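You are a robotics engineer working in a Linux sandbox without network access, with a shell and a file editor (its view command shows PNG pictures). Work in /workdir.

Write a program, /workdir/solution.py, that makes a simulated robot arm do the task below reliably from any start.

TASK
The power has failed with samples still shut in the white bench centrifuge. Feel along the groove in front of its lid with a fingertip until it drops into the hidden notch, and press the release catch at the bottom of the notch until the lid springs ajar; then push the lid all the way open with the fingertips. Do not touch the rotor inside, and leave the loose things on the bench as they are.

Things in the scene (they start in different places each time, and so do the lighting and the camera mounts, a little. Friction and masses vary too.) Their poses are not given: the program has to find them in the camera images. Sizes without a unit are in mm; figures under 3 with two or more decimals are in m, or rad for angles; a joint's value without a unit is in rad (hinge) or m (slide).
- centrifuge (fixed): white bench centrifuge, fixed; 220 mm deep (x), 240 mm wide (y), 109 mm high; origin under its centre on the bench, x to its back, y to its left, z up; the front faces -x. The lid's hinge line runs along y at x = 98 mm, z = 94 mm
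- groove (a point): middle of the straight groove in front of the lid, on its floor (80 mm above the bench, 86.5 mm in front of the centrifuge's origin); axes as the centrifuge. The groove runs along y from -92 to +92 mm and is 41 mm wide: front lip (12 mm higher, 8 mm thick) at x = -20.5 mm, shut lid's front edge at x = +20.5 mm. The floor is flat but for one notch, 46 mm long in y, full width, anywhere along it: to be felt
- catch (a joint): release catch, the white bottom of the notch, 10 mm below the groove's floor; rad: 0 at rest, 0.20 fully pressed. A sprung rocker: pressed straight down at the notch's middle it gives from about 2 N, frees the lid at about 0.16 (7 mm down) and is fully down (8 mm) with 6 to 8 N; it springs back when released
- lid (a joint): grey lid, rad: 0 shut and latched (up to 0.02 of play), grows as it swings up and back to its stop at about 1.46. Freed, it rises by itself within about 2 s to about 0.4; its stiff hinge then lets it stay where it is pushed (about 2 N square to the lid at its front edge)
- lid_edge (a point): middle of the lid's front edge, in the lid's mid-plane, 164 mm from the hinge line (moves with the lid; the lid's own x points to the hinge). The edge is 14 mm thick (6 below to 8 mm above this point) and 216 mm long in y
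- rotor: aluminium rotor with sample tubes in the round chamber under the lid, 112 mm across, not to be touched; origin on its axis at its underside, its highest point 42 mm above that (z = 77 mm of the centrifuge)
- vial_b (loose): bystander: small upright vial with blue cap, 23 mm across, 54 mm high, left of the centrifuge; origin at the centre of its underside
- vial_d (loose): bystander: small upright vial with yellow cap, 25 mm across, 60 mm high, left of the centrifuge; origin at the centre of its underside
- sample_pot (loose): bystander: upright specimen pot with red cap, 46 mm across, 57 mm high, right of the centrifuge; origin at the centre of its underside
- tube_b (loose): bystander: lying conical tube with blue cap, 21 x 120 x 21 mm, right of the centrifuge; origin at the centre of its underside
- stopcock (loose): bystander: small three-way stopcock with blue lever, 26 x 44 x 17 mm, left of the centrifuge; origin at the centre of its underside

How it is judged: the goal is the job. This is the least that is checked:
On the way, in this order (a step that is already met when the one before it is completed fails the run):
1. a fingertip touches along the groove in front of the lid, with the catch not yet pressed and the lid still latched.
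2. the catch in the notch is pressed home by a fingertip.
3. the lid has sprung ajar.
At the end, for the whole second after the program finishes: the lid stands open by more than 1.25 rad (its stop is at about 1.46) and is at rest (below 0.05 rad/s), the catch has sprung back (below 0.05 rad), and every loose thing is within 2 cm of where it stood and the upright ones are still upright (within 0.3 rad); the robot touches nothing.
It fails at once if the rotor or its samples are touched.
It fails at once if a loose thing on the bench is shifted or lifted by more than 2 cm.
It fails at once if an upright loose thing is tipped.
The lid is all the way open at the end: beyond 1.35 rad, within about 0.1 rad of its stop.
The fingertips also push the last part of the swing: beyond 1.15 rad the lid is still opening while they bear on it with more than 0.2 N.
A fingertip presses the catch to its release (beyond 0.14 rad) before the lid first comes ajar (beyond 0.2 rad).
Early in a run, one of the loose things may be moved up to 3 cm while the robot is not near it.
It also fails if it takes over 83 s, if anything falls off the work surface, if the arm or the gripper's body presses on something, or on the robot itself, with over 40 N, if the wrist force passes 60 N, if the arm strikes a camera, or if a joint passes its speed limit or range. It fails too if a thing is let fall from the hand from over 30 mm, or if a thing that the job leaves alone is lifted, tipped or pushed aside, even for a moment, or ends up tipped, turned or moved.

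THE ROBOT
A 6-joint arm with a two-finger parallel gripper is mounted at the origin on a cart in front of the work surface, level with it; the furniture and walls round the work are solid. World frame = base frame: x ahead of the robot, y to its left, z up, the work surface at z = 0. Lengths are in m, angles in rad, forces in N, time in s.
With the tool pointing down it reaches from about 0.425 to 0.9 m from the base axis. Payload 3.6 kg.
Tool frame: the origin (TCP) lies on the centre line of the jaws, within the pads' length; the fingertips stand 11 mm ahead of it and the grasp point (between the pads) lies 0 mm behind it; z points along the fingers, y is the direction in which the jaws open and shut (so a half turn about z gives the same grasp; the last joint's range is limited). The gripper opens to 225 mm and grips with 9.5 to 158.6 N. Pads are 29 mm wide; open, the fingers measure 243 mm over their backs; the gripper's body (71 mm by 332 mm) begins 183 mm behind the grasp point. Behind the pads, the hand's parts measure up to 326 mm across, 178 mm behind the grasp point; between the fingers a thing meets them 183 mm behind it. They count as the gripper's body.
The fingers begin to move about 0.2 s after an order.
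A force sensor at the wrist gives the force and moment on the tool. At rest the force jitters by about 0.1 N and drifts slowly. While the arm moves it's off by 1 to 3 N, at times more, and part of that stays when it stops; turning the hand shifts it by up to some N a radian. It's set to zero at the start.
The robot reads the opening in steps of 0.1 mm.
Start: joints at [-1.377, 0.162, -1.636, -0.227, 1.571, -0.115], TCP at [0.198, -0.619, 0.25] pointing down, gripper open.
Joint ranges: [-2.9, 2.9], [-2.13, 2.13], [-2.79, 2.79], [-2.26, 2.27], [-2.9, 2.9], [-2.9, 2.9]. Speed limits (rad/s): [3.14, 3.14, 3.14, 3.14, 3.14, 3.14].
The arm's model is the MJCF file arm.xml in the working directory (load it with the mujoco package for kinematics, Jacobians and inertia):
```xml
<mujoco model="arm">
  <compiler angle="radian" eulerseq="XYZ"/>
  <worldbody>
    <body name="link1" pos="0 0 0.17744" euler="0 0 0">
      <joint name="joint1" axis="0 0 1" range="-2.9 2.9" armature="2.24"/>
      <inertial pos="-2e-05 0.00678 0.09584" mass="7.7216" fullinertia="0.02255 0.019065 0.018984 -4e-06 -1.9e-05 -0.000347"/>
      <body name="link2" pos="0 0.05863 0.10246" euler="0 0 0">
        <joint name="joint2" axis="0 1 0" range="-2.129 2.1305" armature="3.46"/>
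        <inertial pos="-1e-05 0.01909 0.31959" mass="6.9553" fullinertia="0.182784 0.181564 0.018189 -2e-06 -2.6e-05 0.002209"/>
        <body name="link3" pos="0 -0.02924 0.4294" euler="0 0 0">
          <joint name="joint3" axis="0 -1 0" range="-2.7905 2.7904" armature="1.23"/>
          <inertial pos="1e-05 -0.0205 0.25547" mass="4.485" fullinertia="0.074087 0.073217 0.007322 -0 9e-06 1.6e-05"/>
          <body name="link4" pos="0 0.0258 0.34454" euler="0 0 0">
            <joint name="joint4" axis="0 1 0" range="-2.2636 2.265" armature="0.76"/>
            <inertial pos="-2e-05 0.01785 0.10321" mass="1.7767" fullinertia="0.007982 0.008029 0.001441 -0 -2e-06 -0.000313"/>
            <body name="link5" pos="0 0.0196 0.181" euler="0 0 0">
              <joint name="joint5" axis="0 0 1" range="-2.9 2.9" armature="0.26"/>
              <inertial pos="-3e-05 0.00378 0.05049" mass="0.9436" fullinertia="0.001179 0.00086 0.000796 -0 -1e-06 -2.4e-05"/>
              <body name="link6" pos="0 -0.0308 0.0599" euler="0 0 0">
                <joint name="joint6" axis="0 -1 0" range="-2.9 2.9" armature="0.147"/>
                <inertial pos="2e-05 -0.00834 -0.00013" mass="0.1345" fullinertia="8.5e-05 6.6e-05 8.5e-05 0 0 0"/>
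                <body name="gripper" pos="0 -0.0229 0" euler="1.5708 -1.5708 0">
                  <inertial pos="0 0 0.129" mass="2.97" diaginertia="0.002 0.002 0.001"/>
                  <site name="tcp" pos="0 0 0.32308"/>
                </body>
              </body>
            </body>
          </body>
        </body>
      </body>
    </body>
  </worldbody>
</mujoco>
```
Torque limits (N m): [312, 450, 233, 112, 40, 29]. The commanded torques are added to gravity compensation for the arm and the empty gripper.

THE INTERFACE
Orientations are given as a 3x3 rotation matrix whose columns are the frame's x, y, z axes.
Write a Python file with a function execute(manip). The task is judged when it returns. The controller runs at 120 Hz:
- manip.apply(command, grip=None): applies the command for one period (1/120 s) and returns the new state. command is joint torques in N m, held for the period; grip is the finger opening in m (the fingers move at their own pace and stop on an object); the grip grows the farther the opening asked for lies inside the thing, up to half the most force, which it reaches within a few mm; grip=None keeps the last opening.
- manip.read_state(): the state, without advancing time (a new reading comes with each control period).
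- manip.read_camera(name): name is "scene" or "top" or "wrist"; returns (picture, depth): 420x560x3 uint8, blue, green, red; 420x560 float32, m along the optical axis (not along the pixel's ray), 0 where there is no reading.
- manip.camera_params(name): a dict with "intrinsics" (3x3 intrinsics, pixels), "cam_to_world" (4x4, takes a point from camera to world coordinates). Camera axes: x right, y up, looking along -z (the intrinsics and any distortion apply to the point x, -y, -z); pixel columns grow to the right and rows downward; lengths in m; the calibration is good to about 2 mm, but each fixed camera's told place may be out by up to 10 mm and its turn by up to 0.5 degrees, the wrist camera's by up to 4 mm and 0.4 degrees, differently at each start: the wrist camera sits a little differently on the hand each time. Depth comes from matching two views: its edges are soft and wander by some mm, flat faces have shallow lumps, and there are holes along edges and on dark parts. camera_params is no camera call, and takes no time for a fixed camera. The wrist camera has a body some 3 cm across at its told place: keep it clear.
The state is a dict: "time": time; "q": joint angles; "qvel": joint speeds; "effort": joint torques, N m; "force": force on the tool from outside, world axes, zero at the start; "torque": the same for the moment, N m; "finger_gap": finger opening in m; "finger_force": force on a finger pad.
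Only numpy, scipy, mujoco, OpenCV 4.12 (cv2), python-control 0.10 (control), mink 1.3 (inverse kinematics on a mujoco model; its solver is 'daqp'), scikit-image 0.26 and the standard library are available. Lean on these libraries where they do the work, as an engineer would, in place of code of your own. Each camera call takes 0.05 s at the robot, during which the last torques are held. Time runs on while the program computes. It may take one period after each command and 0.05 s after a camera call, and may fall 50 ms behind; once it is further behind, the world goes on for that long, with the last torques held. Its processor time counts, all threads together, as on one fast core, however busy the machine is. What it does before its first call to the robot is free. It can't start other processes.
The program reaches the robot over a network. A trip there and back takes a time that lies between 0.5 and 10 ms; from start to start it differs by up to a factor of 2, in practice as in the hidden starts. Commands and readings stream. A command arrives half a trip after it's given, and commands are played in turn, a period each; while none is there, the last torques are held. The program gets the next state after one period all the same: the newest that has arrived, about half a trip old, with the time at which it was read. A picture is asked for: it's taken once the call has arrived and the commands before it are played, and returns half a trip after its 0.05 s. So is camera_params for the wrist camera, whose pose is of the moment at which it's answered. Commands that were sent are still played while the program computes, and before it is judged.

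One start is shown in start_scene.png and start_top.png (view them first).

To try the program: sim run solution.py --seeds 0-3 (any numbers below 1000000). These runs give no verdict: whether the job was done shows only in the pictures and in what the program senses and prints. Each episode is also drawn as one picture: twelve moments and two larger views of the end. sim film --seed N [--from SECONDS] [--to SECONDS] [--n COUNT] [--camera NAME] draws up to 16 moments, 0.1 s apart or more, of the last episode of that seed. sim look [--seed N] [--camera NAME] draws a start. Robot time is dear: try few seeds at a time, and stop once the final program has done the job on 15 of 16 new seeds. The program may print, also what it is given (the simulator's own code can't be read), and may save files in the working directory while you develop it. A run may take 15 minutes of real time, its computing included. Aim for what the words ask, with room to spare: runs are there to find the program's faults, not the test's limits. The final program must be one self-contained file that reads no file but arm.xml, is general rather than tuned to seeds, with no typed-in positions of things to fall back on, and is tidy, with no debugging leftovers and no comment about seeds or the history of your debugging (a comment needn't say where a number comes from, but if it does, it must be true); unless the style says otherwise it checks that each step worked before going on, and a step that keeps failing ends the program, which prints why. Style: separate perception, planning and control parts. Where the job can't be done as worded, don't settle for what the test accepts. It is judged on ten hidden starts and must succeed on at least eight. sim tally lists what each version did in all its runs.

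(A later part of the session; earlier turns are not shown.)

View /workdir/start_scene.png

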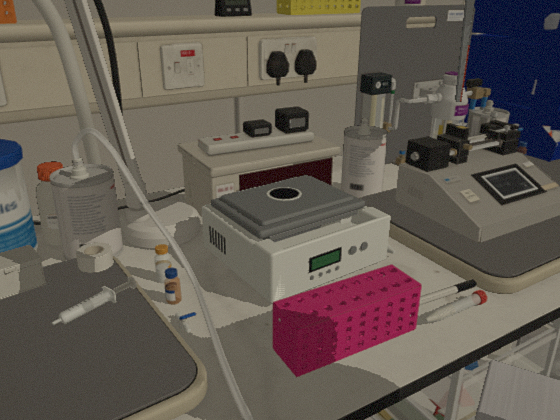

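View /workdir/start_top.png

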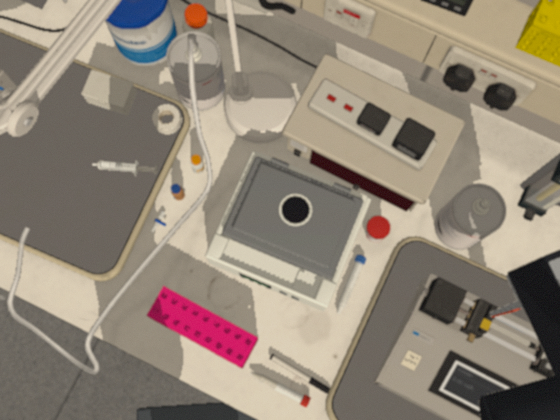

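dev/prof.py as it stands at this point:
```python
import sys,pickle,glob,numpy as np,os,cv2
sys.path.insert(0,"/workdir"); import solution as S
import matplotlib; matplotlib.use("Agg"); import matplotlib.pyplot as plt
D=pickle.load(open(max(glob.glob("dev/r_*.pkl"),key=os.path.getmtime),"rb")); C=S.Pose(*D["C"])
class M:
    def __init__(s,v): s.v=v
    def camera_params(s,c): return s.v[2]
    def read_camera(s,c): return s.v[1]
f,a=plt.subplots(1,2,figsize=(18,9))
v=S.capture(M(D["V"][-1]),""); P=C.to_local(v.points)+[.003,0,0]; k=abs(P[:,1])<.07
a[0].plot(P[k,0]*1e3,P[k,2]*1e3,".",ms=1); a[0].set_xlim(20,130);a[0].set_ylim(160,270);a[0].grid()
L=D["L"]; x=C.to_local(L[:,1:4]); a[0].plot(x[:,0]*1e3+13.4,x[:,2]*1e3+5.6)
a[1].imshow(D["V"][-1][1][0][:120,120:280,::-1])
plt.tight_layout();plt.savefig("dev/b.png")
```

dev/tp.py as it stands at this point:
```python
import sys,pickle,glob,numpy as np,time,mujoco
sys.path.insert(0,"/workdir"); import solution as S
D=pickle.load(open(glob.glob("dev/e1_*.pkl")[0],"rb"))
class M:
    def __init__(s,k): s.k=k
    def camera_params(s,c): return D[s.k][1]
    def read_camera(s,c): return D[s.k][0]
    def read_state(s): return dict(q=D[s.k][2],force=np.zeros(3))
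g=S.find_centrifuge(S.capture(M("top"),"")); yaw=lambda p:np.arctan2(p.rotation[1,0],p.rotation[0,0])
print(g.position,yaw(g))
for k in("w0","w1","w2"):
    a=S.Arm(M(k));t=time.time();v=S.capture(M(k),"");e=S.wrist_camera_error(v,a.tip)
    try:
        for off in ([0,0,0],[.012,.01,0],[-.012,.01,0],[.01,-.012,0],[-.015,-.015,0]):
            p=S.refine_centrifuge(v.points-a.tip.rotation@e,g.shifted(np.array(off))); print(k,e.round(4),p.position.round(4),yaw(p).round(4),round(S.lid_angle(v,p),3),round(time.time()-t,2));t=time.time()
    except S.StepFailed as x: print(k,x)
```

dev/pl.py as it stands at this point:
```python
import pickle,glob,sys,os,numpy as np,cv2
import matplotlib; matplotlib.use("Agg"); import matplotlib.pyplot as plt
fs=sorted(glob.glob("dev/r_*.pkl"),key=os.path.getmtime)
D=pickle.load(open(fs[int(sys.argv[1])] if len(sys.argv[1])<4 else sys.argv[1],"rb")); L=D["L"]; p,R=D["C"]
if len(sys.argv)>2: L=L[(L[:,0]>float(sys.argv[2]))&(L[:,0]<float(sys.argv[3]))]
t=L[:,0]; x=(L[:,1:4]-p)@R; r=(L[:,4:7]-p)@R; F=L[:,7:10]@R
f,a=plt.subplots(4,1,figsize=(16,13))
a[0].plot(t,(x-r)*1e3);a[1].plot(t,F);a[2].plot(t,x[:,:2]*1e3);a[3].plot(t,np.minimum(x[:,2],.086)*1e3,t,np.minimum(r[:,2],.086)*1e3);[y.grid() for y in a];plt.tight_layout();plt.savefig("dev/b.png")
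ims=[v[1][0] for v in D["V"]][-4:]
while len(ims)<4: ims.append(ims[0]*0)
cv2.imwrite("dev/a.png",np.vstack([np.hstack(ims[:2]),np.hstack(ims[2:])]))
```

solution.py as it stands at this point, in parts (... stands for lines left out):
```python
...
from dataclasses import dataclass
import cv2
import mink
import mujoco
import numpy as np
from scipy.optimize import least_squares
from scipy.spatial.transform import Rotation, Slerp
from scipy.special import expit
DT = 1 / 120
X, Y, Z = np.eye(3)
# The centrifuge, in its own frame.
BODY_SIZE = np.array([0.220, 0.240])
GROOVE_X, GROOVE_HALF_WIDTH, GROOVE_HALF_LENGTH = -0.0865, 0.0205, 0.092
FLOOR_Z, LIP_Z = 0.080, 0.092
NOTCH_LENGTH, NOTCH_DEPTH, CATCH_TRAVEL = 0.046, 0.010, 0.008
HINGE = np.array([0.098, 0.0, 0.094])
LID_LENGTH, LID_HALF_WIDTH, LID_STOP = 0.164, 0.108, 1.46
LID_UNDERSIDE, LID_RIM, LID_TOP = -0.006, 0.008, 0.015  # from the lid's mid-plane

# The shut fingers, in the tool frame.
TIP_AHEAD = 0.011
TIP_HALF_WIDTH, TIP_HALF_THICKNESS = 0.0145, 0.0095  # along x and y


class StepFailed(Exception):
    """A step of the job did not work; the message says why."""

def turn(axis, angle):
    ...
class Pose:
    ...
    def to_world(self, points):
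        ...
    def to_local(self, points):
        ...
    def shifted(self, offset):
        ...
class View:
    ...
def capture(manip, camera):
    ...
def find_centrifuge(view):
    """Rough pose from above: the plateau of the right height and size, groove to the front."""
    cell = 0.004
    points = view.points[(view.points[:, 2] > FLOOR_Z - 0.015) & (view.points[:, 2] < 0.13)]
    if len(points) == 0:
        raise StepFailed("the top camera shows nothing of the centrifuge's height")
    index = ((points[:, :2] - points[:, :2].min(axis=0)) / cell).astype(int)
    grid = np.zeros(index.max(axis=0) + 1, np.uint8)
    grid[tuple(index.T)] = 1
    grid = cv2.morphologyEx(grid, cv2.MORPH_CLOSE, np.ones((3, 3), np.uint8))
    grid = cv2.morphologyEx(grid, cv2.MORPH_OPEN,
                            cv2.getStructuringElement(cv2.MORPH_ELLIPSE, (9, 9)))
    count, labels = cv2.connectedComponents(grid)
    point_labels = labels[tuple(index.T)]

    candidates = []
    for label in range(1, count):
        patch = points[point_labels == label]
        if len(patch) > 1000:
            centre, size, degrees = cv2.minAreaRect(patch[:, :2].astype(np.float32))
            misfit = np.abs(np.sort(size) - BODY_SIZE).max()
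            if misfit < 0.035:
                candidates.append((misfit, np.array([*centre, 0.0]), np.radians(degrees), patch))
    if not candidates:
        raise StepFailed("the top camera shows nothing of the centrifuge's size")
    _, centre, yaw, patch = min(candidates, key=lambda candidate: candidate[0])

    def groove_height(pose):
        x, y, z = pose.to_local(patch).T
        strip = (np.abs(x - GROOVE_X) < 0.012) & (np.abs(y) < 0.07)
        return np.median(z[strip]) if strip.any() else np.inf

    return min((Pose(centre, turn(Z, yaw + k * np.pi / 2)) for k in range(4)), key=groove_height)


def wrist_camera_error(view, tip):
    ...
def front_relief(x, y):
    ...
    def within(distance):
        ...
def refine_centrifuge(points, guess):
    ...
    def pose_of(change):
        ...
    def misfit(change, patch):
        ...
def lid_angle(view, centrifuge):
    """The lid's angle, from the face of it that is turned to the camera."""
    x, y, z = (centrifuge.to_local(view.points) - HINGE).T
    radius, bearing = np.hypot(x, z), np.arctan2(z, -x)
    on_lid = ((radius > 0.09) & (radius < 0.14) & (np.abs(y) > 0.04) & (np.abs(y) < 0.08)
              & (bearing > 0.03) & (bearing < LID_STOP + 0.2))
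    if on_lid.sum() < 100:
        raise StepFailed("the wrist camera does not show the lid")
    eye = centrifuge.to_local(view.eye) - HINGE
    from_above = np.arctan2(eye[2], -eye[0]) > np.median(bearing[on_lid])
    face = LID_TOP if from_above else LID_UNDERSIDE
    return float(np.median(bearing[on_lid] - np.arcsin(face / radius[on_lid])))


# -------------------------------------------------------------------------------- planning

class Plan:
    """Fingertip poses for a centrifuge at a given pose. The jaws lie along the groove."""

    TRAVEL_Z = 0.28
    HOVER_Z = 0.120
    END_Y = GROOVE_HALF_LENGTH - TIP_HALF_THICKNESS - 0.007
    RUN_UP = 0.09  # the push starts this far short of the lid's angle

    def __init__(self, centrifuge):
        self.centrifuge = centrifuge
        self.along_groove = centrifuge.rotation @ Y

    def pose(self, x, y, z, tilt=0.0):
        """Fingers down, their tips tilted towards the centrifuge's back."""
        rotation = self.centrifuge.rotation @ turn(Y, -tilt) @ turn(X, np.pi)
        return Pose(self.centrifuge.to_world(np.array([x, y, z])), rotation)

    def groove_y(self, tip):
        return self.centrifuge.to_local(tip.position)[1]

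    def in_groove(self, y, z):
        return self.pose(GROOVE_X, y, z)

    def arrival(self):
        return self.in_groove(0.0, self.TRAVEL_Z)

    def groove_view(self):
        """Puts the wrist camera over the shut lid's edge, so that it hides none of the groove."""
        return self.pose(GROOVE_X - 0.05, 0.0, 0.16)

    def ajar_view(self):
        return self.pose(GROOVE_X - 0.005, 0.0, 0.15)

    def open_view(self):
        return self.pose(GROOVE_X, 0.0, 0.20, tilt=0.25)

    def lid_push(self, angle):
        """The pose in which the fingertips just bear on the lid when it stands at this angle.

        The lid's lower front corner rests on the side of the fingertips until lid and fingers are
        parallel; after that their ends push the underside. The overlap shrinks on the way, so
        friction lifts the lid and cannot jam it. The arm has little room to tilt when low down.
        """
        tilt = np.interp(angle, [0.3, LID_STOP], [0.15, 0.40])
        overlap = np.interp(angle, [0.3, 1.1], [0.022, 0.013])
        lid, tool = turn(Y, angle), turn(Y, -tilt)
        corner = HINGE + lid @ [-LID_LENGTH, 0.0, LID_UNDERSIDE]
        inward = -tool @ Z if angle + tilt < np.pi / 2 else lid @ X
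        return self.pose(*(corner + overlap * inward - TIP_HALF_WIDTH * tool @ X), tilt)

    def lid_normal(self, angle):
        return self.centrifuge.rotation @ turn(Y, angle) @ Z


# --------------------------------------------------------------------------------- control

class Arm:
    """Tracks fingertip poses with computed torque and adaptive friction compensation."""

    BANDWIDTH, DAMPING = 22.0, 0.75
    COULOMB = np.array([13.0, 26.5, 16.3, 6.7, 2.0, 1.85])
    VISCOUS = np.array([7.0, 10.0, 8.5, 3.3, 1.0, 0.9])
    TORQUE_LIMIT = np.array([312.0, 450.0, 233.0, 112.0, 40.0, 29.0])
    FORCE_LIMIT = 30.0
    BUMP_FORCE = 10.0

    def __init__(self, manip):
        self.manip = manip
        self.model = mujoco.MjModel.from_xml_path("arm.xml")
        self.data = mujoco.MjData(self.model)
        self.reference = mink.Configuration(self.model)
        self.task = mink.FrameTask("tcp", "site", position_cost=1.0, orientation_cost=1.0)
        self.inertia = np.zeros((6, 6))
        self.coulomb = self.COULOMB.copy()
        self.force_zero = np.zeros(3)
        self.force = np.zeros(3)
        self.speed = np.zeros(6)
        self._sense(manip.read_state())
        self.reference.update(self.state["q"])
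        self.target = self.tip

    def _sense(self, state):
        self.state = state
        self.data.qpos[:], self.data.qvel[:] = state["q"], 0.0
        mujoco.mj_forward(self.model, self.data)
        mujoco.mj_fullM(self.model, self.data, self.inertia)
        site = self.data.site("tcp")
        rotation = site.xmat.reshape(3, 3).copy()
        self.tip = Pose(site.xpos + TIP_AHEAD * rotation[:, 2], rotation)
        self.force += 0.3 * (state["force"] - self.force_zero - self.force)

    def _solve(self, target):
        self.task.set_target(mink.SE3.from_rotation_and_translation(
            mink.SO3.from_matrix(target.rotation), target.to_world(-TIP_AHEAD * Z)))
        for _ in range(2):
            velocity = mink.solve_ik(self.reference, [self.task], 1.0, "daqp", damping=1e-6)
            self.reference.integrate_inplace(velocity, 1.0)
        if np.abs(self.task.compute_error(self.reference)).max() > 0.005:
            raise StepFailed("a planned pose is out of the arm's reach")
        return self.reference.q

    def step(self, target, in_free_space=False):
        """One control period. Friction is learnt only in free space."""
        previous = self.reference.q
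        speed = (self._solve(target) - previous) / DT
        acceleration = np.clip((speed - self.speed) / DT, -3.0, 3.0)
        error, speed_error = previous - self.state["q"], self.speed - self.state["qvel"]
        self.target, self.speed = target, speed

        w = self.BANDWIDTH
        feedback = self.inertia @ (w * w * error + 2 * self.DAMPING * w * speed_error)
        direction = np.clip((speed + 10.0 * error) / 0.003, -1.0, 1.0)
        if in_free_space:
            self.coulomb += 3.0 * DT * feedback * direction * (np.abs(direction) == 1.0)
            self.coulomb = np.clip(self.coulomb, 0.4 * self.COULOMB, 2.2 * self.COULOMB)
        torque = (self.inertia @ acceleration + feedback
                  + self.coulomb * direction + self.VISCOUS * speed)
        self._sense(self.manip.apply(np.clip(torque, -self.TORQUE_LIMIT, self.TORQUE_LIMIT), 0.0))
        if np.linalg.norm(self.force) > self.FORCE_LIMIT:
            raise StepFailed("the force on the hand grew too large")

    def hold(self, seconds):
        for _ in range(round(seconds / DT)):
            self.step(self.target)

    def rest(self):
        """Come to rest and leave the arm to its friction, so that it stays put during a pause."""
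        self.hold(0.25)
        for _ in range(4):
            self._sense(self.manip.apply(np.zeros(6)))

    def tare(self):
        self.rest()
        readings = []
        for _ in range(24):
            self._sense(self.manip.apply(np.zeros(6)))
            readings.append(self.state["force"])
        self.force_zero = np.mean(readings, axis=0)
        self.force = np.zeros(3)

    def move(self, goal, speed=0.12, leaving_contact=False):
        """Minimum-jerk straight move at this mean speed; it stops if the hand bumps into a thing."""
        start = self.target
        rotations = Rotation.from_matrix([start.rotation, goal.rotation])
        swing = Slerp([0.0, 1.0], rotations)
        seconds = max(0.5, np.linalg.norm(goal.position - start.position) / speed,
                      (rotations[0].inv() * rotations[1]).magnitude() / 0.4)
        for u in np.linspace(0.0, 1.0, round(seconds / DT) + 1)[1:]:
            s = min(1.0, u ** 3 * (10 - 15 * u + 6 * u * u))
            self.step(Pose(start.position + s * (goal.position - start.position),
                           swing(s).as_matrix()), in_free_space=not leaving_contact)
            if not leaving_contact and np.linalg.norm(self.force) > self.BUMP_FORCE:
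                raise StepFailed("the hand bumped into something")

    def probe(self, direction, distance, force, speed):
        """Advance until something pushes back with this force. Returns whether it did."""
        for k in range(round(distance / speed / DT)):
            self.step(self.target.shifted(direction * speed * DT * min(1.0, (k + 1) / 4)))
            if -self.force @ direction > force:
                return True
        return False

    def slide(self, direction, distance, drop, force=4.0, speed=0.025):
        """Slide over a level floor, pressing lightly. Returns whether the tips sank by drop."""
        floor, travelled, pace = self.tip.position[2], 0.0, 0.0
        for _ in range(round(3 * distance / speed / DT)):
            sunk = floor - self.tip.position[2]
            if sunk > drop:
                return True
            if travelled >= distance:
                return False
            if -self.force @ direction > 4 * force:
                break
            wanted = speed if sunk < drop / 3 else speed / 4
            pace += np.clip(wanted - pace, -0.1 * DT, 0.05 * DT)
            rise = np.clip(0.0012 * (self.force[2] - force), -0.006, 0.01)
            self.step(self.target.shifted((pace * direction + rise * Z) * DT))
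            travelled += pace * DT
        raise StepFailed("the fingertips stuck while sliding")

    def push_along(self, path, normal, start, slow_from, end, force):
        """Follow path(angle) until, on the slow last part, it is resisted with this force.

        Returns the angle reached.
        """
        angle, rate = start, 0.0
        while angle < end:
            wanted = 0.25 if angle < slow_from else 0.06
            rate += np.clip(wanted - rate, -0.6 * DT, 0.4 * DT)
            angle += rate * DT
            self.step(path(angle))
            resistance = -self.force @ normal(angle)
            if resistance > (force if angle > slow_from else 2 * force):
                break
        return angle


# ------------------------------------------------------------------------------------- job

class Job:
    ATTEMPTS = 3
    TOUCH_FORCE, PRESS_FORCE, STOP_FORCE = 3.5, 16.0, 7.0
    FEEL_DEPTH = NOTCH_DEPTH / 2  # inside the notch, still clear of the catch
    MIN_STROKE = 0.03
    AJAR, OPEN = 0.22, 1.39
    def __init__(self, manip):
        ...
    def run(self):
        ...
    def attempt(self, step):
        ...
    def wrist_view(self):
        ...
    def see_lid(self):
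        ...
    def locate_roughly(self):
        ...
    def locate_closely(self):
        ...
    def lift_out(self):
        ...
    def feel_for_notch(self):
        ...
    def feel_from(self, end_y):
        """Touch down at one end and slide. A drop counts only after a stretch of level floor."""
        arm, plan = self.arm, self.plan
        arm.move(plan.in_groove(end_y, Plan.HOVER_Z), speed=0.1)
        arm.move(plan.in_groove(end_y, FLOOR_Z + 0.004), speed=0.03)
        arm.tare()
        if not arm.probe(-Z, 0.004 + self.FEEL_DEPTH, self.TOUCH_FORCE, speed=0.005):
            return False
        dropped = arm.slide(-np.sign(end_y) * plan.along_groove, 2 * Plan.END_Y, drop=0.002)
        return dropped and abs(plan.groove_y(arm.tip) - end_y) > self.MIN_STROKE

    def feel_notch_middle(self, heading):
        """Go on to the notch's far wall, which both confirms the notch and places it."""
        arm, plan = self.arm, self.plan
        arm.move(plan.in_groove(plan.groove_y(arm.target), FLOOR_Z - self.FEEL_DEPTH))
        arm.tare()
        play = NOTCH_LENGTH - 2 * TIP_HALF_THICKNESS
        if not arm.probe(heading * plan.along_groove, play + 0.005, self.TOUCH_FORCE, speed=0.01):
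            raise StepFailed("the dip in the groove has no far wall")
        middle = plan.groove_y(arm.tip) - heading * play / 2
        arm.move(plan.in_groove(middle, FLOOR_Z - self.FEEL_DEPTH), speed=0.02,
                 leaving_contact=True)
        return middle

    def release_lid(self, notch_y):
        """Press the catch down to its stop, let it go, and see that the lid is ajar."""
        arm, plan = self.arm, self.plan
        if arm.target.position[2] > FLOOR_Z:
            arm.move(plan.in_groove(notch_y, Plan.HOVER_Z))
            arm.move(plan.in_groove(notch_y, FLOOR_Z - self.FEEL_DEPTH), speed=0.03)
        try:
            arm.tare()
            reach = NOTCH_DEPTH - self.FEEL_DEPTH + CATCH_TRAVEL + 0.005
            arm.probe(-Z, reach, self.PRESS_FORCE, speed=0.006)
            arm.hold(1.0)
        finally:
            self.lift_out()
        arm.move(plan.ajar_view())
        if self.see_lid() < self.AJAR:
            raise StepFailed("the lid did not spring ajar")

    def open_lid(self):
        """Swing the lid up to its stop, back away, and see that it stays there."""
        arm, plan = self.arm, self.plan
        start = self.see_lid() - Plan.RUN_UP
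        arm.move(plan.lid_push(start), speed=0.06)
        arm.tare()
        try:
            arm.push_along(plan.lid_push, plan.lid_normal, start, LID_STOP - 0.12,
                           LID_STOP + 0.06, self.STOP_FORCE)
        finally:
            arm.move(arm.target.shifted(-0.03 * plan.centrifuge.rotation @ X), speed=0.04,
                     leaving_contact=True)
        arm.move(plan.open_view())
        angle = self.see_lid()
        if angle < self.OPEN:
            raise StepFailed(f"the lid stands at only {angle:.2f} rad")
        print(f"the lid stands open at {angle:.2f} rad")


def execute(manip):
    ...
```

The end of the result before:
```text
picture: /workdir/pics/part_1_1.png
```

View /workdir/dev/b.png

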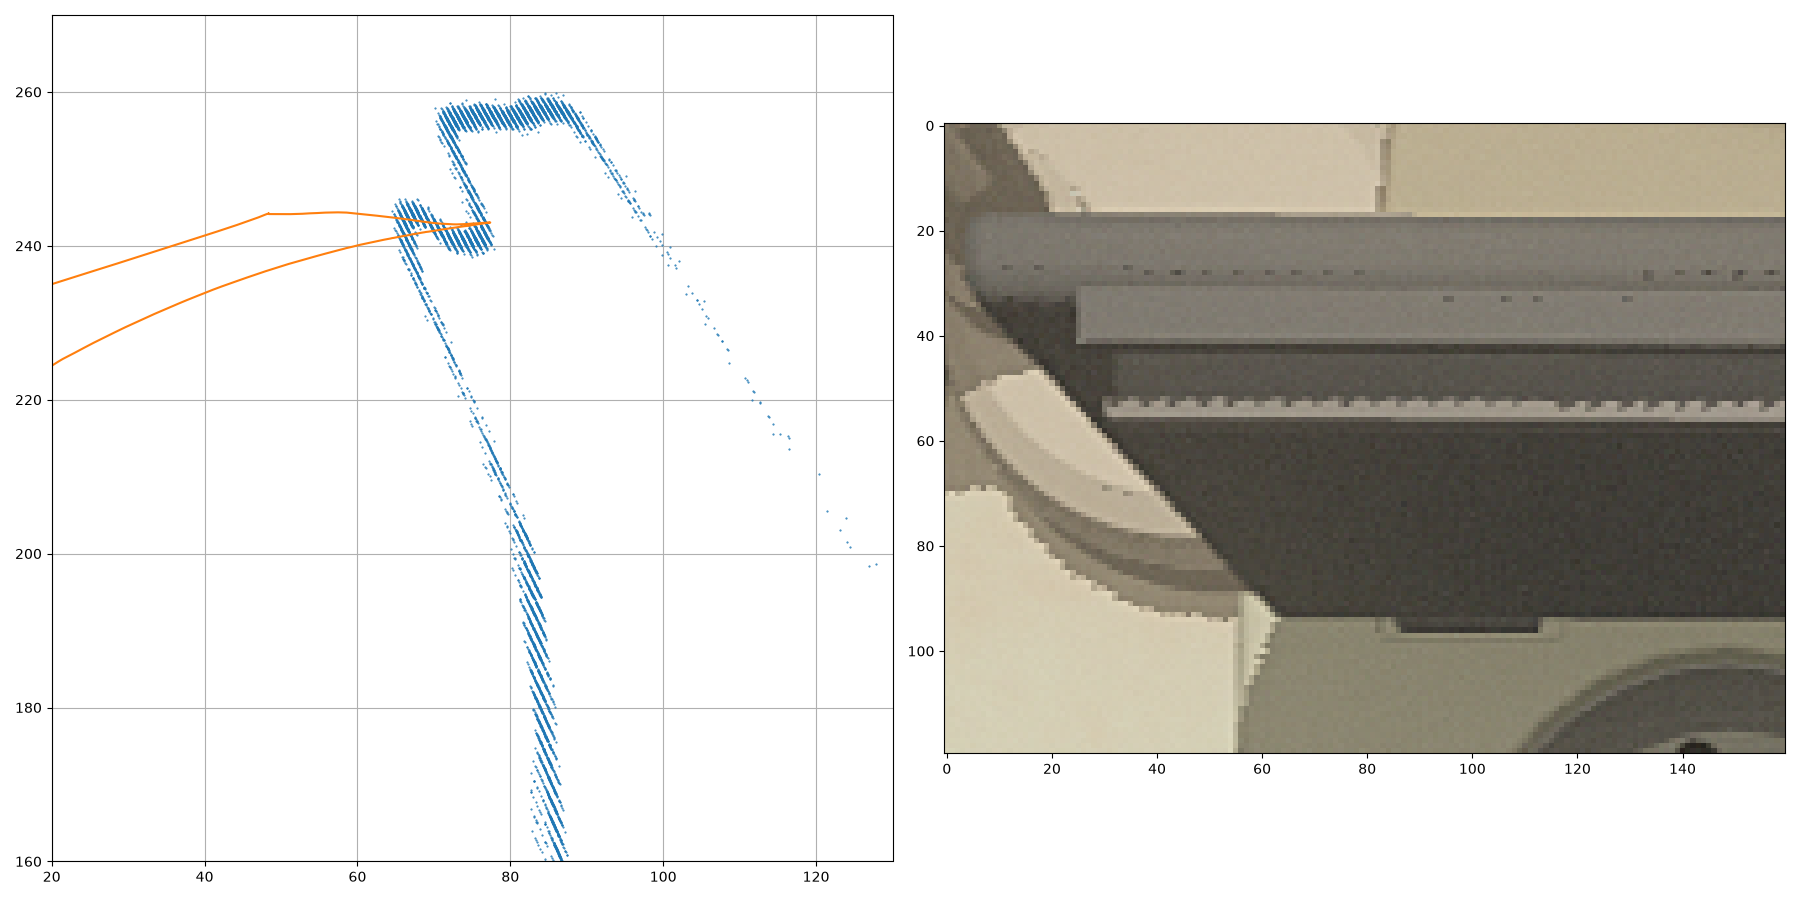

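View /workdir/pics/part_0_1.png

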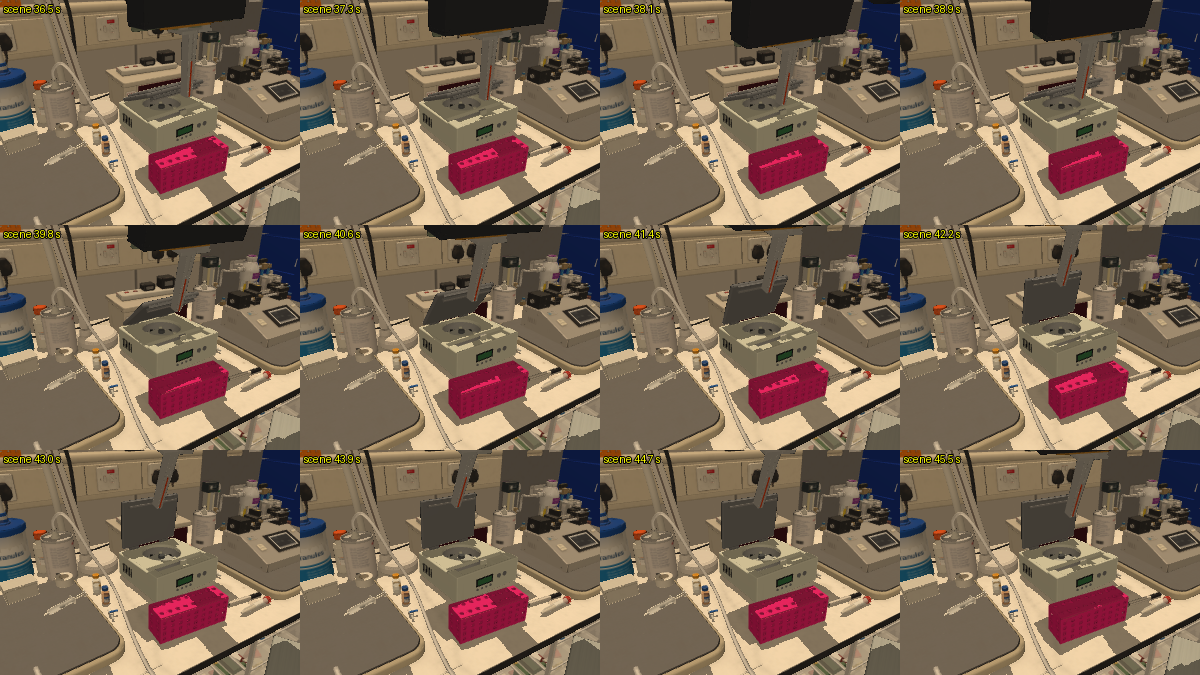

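```bash
cd /workdir; sim film --seed 1 --from 41.4 --to 44.7 --n 12 --camera top
```

View /workdir/pics/part_1_1.png

View /workdir/pics/part_2_1.png

```text
picture: /workdir/pics/part_2_1.png
```

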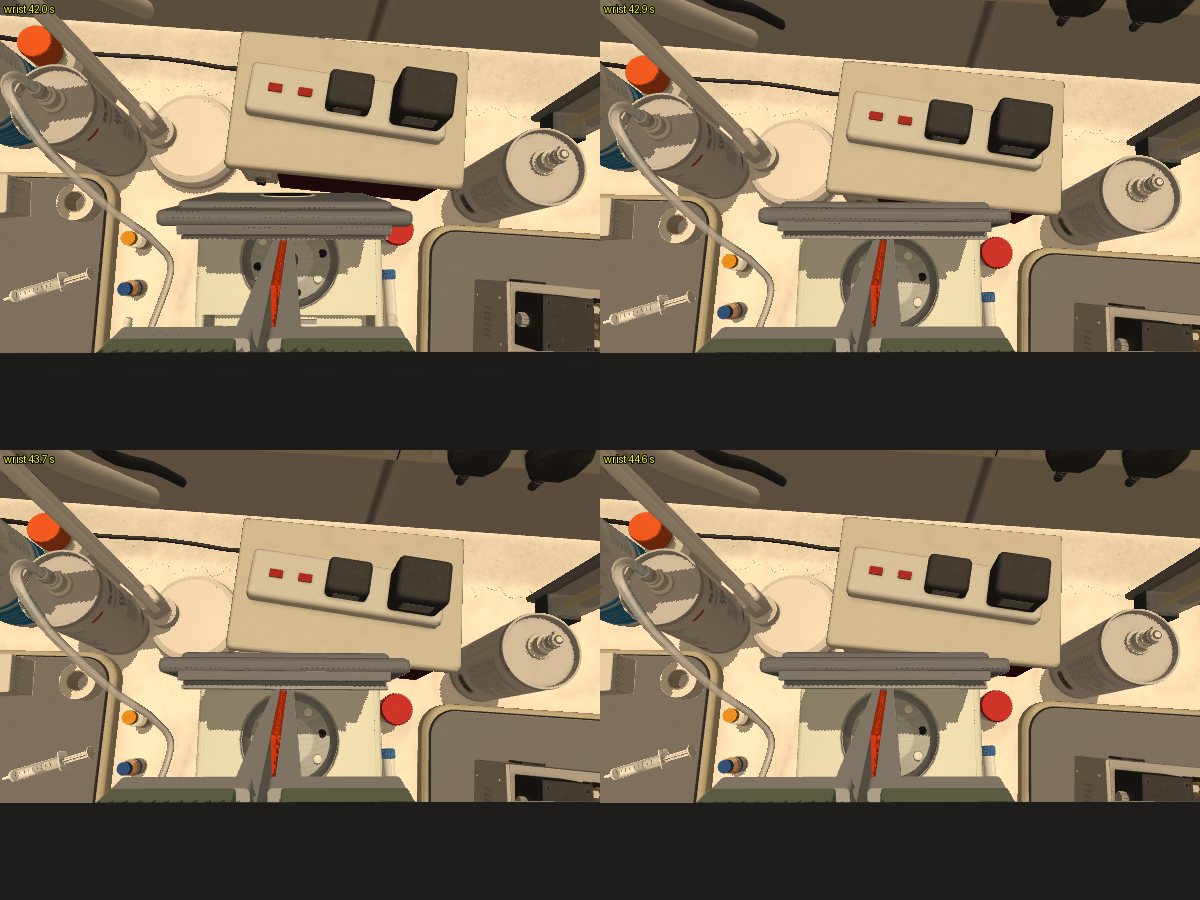

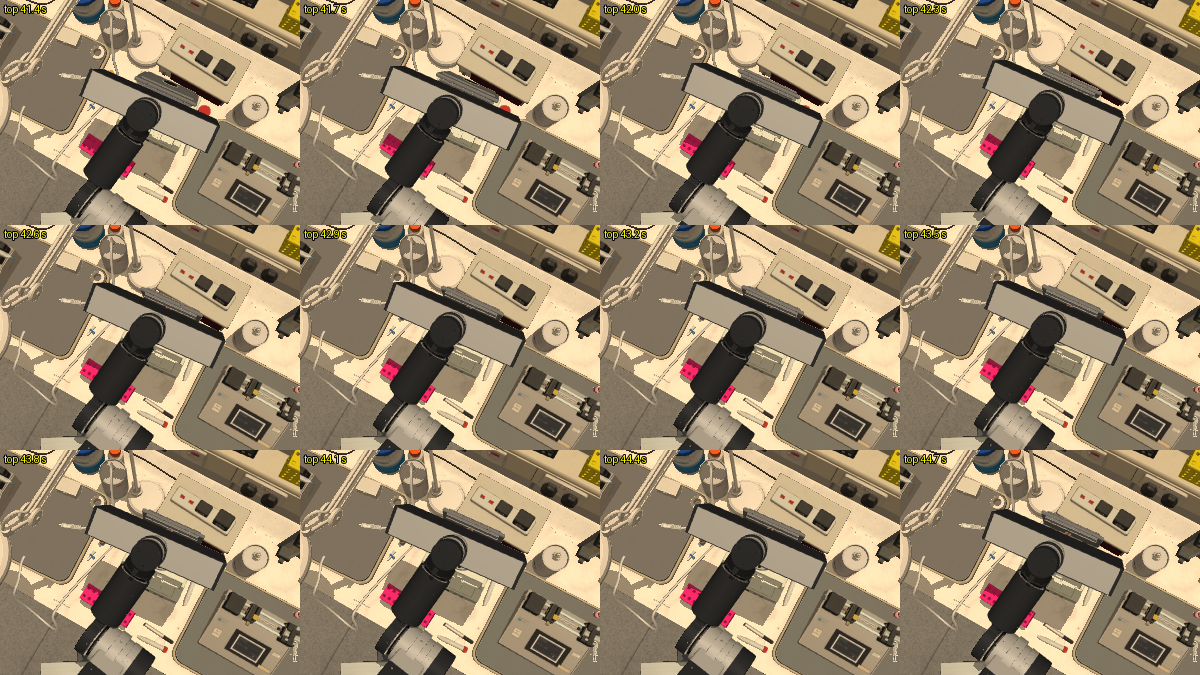

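```bash
cd /workdir; cat >> dev/prof.py <<'E'
_,(im,dep),p,q=D["V"][-1]; K=p["intrinsics"];T=p["cam_to_world"]; th=1.475
for r in range(14,64,2):
    d=np.median(dep[r,240:300][dep[r,240:300]>0]); w=T[:3,:3]@np.array([0,(K[1,2]-r)/K[1,1],-1])*d+T[:3,3]
    l=(C.to_local(w)+[.003,0,0]-S.HINGE)@S.turn(S.Y,th); print(r,np.median(im[r,240:300,1]),(l[[0,2]]*1e3).round(1))
E
python dev/prof.py
```

```text
14 174.0 [-34.4  75.7]
16 175.5 [-46.9  67.2]
18 106.0 [-149.9   13.5]
20 120.0 [-163.5    5.2]
22 123.0 [-164.2    3.4]
24 122.0 [-164.1    2. ]
26 122.0 [-164.1    0.5]
28 115.0 [-163.8   -0.8]
30 106.5 [-163.4   -2.1]
32 127.5 [-163.9   -3.8]
34 124.0 [-164.2   -5.4]
36 123.5 [-164.2   -6.9]
38 124.0 [-164.1   -8.3]
40 127.0 [-164.2   -9.8]
42 81.0 [-162.7  -10.7]
44 81.0 [-153.3   -8.2]
46 84.0 [-148.2   -7.6]
48 83.0 [-148.1   -9.1]
50 83.0 [-148.3  -10.7]
52 78.0 [-149.3  -12.7]
54 154.0 [-151.9  -15.3]
56 136.0 [-152.5  -17.2]
58 71.0 [-149.8  -17.7]
60 63.0 [-137.9  -14.7]
62 62.5 [-111.6   -6.4]
```

```bash
cd /workdir; python - <<'E'
s=open("solution.py").read()
def rep(a,b):
    global s
    assert s.count(a)==1,a; s=s.replace(a,b)
rep("""  # from the lid's mid-plane
""","""  # from the lid's mid-plane
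# Two ridges under the lid's front, in the lid's frame from the hinge; measured in depth pictures.
LID_LIP, LID_HOOK = np.array([-0.164, 0.0, -0.011]), np.array([-0.152, 0.0, -0.019])
""")
rep("""    points = view.points[(view.points[:, 2] > FLOOR_Z - 0.015) & (view.points[:, 2] < 0.13)]
""","""    heights = view.points[:, 2]
    heights = heights - np.median(heights[np.abs(heights) < 0.02])  # above the bench as seen
    points = view.points[(heights > FLOOR_Z - NOTCH_DEPTH - 0.002) & (heights < 0.13)]
""")
rep("(9, 9)","(13, 13)")
a=s.index("        The lid's lower front corner"); b=s.index("    def lid_normal")
s=s[:a]+'''        The side of the fingertips bears first on the lip and later on the hook. The overlap
        shrinks on the way, so that friction lifts the lid and cannot jam it. The tilt starts
        small because the elbow is nearly folded there.
        """
        tilt = np.interp(angle, [0.3, LID_STOP], [0.15, 0.35])
        overlap = np.interp(angle, [0.3, 1.1], [0.015, 0.008])
        lid, tool = turn(Y, angle), turn(Y, -tilt)
        forward, down = tool @ X, -tool @ Z
        lip, hook = HINGE + lid @ LID_LIP, HINGE + lid @ LID_HOOK
        standoff = TIP_HALF_WIDTH + max(0.0, (hook - lip) @ forward)
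        return self.pose(*(hook + overlap * down - standoff * forward), tilt)

'''+s[b:]
rep("magnitude() / 0.4)","magnitude() / 0.2)")
rep('''    def probe(self, direction, distance, force, speed):
        """Advance until something pushes back with this force. Returns whether it did."""
        for k in range(round(distance / speed / DT)):
            self.step(self.target.shifted(direction * speed * DT * min(1.0, (k + 1) / 4)))
''','''    def _give(self, force):
        """A velocity that gives way to a sideways force, ignoring what may be sensor noise."""
        size = np.linalg.norm(force)
        return min(0.001 * (size - 1.5), 0.005) * force / size if size > 1.5 else np.zeros(3)

    def probe(self, direction, distance, force, speed):
        """Advance until something pushes back with this force. Returns whether it did."""
        for _ in range(round(distance / speed / DT)):
            sideways = self.force - (self.force @ direction) * direction
            self.step(self.target.shifted((speed * direction + self._give(sideways)) * DT))
''')
rep('''        for _ in range(round(3 * distance''','''        across = np.cross(direction, Z)
        for _ in range(round(2 * distance''')
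rep('''            self.step(self.target.shifted((pace * direction + rise * Z) * DT))
''','''            give = self._give((self.force @ across) * across)
            self.step(self.target.shifted((pace * direction + rise * Z + give) * DT))
''')
rep("3.5, 16.0, 7.0","3.5, 18.0, 6.0")
rep("""FLOOR_Z + 0.004), speed=0.03)
        arm.tare()
        if not arm.probe(-Z, 0.004 + self.FEEL_DEPTH, self.TOUCH_FORCE, speed=0.005):""","""FLOOR_Z + 0.003), speed=0.02)
        arm.tare()
        if not arm.probe(-Z, 0.003 + self.FEEL_DEPTH, self.TOUCH_FORCE, speed=0.003):""")
rep("self.FEEL_DEPTH), speed=0.03)","self.FEEL_DEPTH), speed=0.02)")
rep("self.TOUCH_FORCE, speed=0.01)","self.TOUCH_FORCE, speed=0.007)")
rep("""            arm.probe(-Z, reach, self.PRESS_FORCE, speed=0.006)
            arm.hold(1.0)
""","""            stopped = arm.probe(-Z, reach, self.PRESS_FORCE, speed=0.004)
            arm.hold(1.0)
            travel = FLOOR_Z - NOTCH_DEPTH - arm.tip.position[2]
            # The flat tips meet the rocker nearer its pivot, where it travels less.
            if not stopped or travel < CATCH_TRAVEL / 2:
                raise StepFailed(f"the catch did not go home ({1000 * travel:.1f} mm down)")
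""")
rep("""LID_STOP - 0.12,
                           LID_STOP + 0.06,""","""LID_STOP - 0.08,
                           LID_STOP + 0.04,""")
rep("""        arm.move(plan.open_view())
""","""            arm.move(plan.open_view())
""")
open("solution.py","w").write(s)
E
cat solution.py > dev/e2.py; cat >> dev/e2.py <<'E'
def _feel(self):
    arm,plan=self.arm,self.plan
    arm.move(plan.in_groove(-0.0, Plan.HOVER_Z), speed=0.1)
    arm.move(plan.in_groove(-0.0, FLOOR_Z + 0.004), speed=0.03)
    arm.tare(); arm.probe(plan.centrifuge.rotation@X,0.014,3.5,0.004); print("x wall (nominal -0.0805)",plan.centrifuge.to_local(arm.tip.position).round(4))
    arm.move(plan.in_groove(-0.0, FLOOR_Z + 0.004), speed=0.02,leaving_contact=True)
    self.lift_out()
    return _f(self)
_f=Job.feel_for_notch; Job.feel_for_notch=_feel
E
cat dev/wrap.py >> dev/e2.py; python dev/tp.py | head -2; python dev/mock.py 3 4 && sim run dev/e2.py --seeds 2-4; python dev/pl.py -1 6 99
```

View /workdir/dev/b.png

```text
[ 0.49703923 -0.26305866  0.        ] -0.4482386404420542
w0 [-0.0034 -0.0036  0.    ] [ 0.5068 -0.2767  0.    ] -0.4462 0.017 0.05
the lid stands open at 1.43 rad
3 lag 0 notch -0.057 t 42.2 Fmax [39.7 12.8 63.3] err [2.3 1.8 2.2] catch 0.200 lid 1.431 [1.   1.   1.02 1.02 1.28 1.  ]
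the lid stands open at 1.42 rad
4 lag 1 notch 0.061 t 36.7 Fmax [21.8 16.1 25.5] err [2.1 1.7 2.1] catch 0.200 lid 1.417 [1.   1.   1.03 1.03 1.   1.01]
seed 2: ran (41.07 s)
  peaks (forces smoothed over 0.04 s; joint_speed as a share of its limit): {'wrist_N': 19.32, 'joint_speed': 0.36}
  printed:
    x wall (nominal -0.0805) [-0.0819  0.0002  0.0837]
    the lid stands open at 1.50 rad
    /workdir/dev/r_22509845.pkl [ 0.4899 -0.2495  0.    ] -0.646 cam [-0.0053 -0.0001  0.    ] Fc [13.1 25.4 16.6  6.7  1.9  2. ]
    locate_roughly 0.0 ; locate_closely 5.2 ; probe 8.8 1.0; probe 14.2 1.0; slide 18.2 1.0; feel_from 18.2 1.0; probe 22.4 1.0; feel_notch_middle 23.1 0.024; probe 27.0 1.0; see_lid 29.9 0.406; release_lid 29.9 ; see_lid 30.3 0.407; push_along 37.7 1.5; see_lid 39.7 1.496; open_lid 39.7 
seed 3: ran (41.43 s)
  peaks (forces smoothed over 0.04 s; joint_speed as a share of its limit): {'wrist_N': 18.93, 'joint_speed': 0.37}
  printed:
    x wall (nominal -0.0805) [-0.0811 -0.0006  0.0838]
    the lid stands open at 1.48 rad
    /workdir/dev/r_22509835.pkl [ 0.4897 -0.281   0.    ] -0.558 cam [-0.0013 -0.0009  0.    ] Fc [13.  25.6 16.6  6.7  1.8  1.8]
    locate_roughly 0.0 ; locate_closely 5.5 ; probe 9.3 1.0; probe 14.6 1.0; slide 18.5 1.0; feel_from 18.5 1.0; probe 22.9 1.0; feel_notch_middle 23.5 0.023; probe 27.5 1.0; see_lid 30.4 0.431; release_lid 30.4 ; see_lid 30.8 0.431; push_along 38.1 1.5; see_lid 40.1 1.482; open_lid 40.1 
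seed 4: ran (43.86 s)
  peaks (forces smoothed over 0.04 s; joint_speed as a share of its limit): {'wrist_N': 18.97, 'joint_speed': 0.35}
  printed:
    x wall (nominal -0.0805) [-0.0819 -0.      0.0837]
    the lid stands open at 1.49 rad
    /workdir/dev/r_22510249.pkl [ 0.4907 -0.2472  0.    ] -0.458 cam [-0.0012 -0.0009  0.    ] Fc [13.  25.4 16.6  6.7  1.8  1.9]
    locate_roughly 0.0 ; locate_closely 5.9 ; probe 9.7 1.0; probe 15.0 1.0; slide 20.8 1.0; feel_from 20.8 1.0; probe 25.0 1.0; feel_notch_middle 25.6 0.068; probe 29.6 1.0; see_lid 32.6 0.391; release_lid 32.6 ; see_lid 33.0 0.392; push_along 40.5 1.5; see_lid 42.5 1.488; open_lid 42.5 
seed 2 drawn, picture: /workdir/pics/film_7_2.png
seed 3 drawn, picture: /workdir/pics/film_7_3.png
seed 4 drawn, picture: /workdir/pics/film_7_4.png
3 run
```

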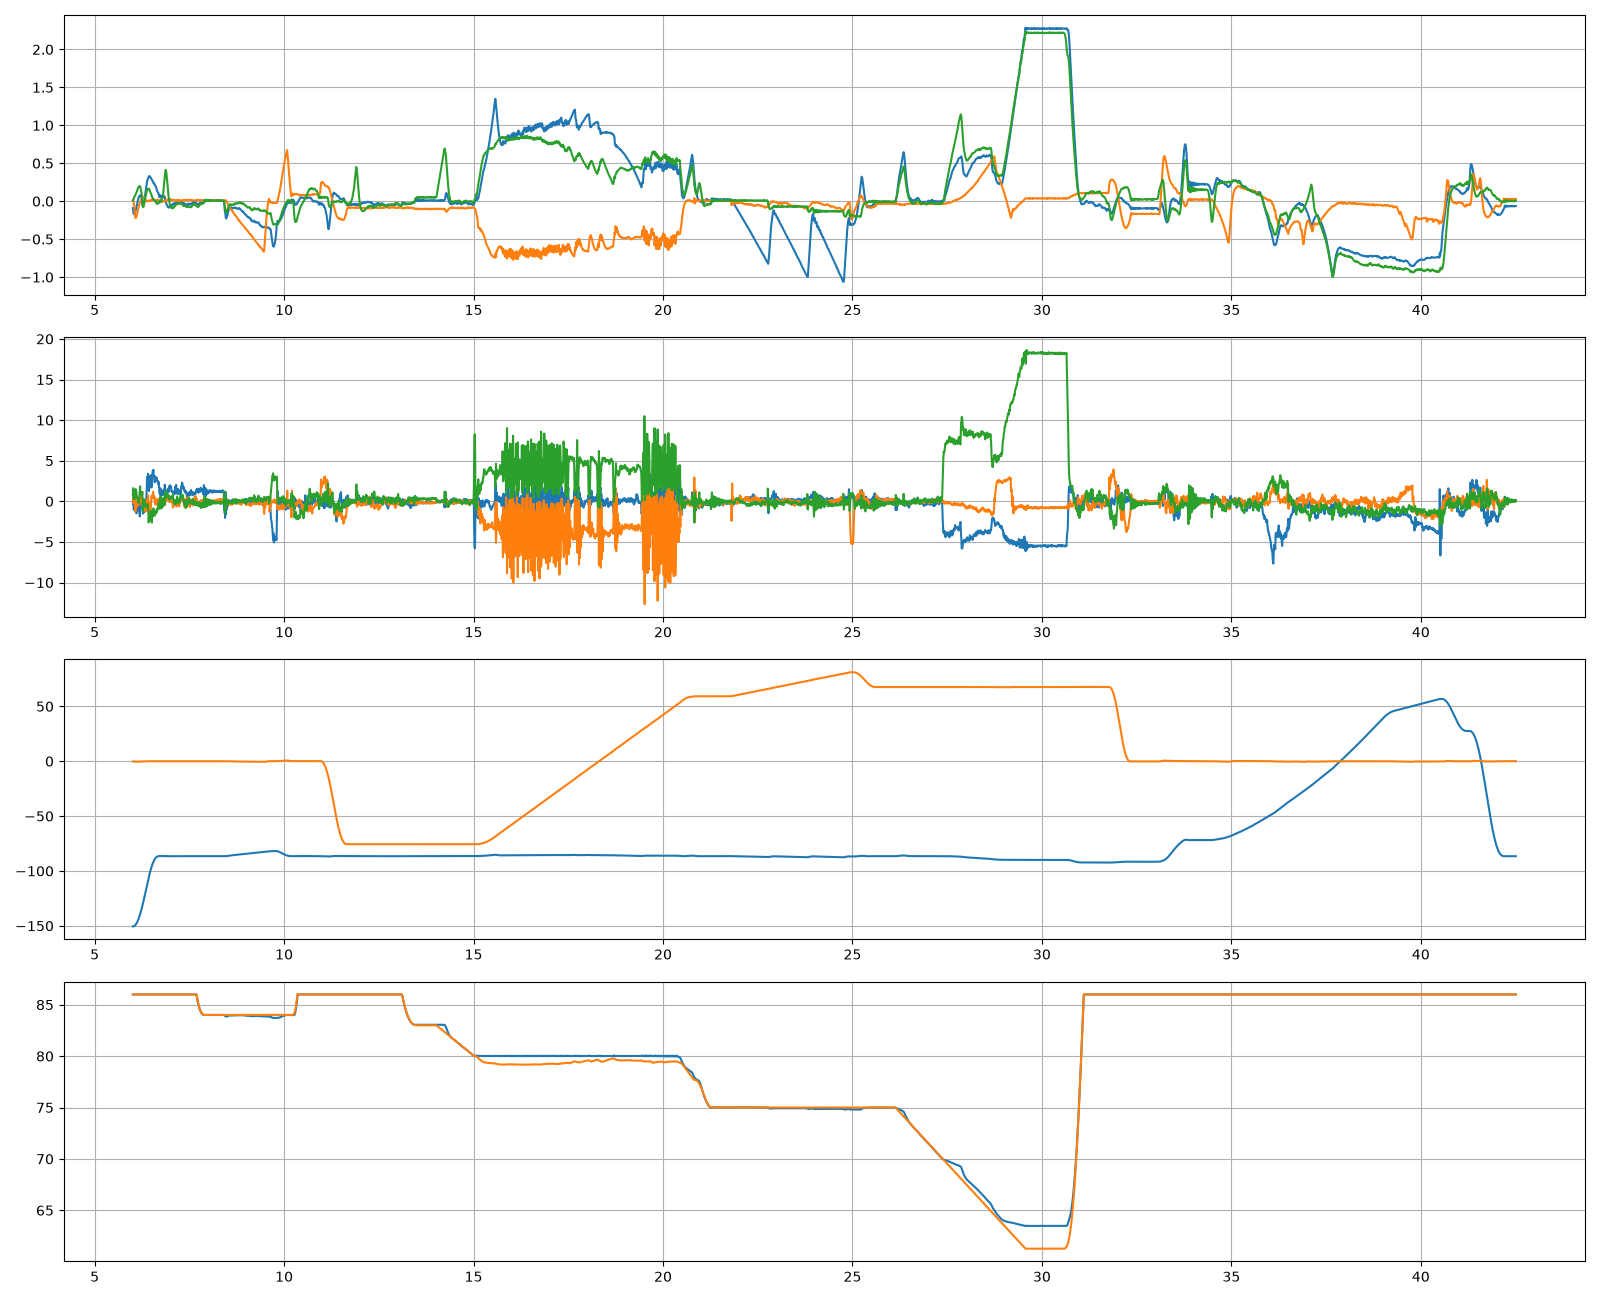

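```bash
cd /workdir; cat > dev/ch.py <<'E'
import pickle,glob,sys,os,numpy as np
import matplotlib; matplotlib.use("Agg"); import matplotlib.pyplot as plt
fs=sorted(glob.glob("dev/r_*.pkl"),key=os.path.getmtime)[-int(sys.argv[1]):]
f,a=plt.subplots(len(fs),3,figsize=(20,3.2*len(fs)),squeeze=False)
for r,fn in zip(a,fs):
    D=pickle.load(open(fn,"rb"));L=D["L"];p,R=D["C"]; e=max([e for e in D["E"] if e[0]=="slide"],key=lambda e:e[2]-e[1])
    k=(L[:,0]>e[1]-.2)&(L[:,0]<e[2]); t=L[k,0];F=L[k,7:10]@R; x=(L[k,1:4]-p)@R; xr=(L[k,4:7]-p)@R
    r[0].plot(t,F); s=slice(150,210); r[1].plot(t[s],F[s],".-"); r[2].plot(t[s],((x-xr)[s]-(x-xr)[s].mean(0))*1e3,".-")
plt.tight_layout();plt.savefig("dev/b.png",dpi=85)
E
python dev/ch.py 4
```

View /workdir/dev/b.png

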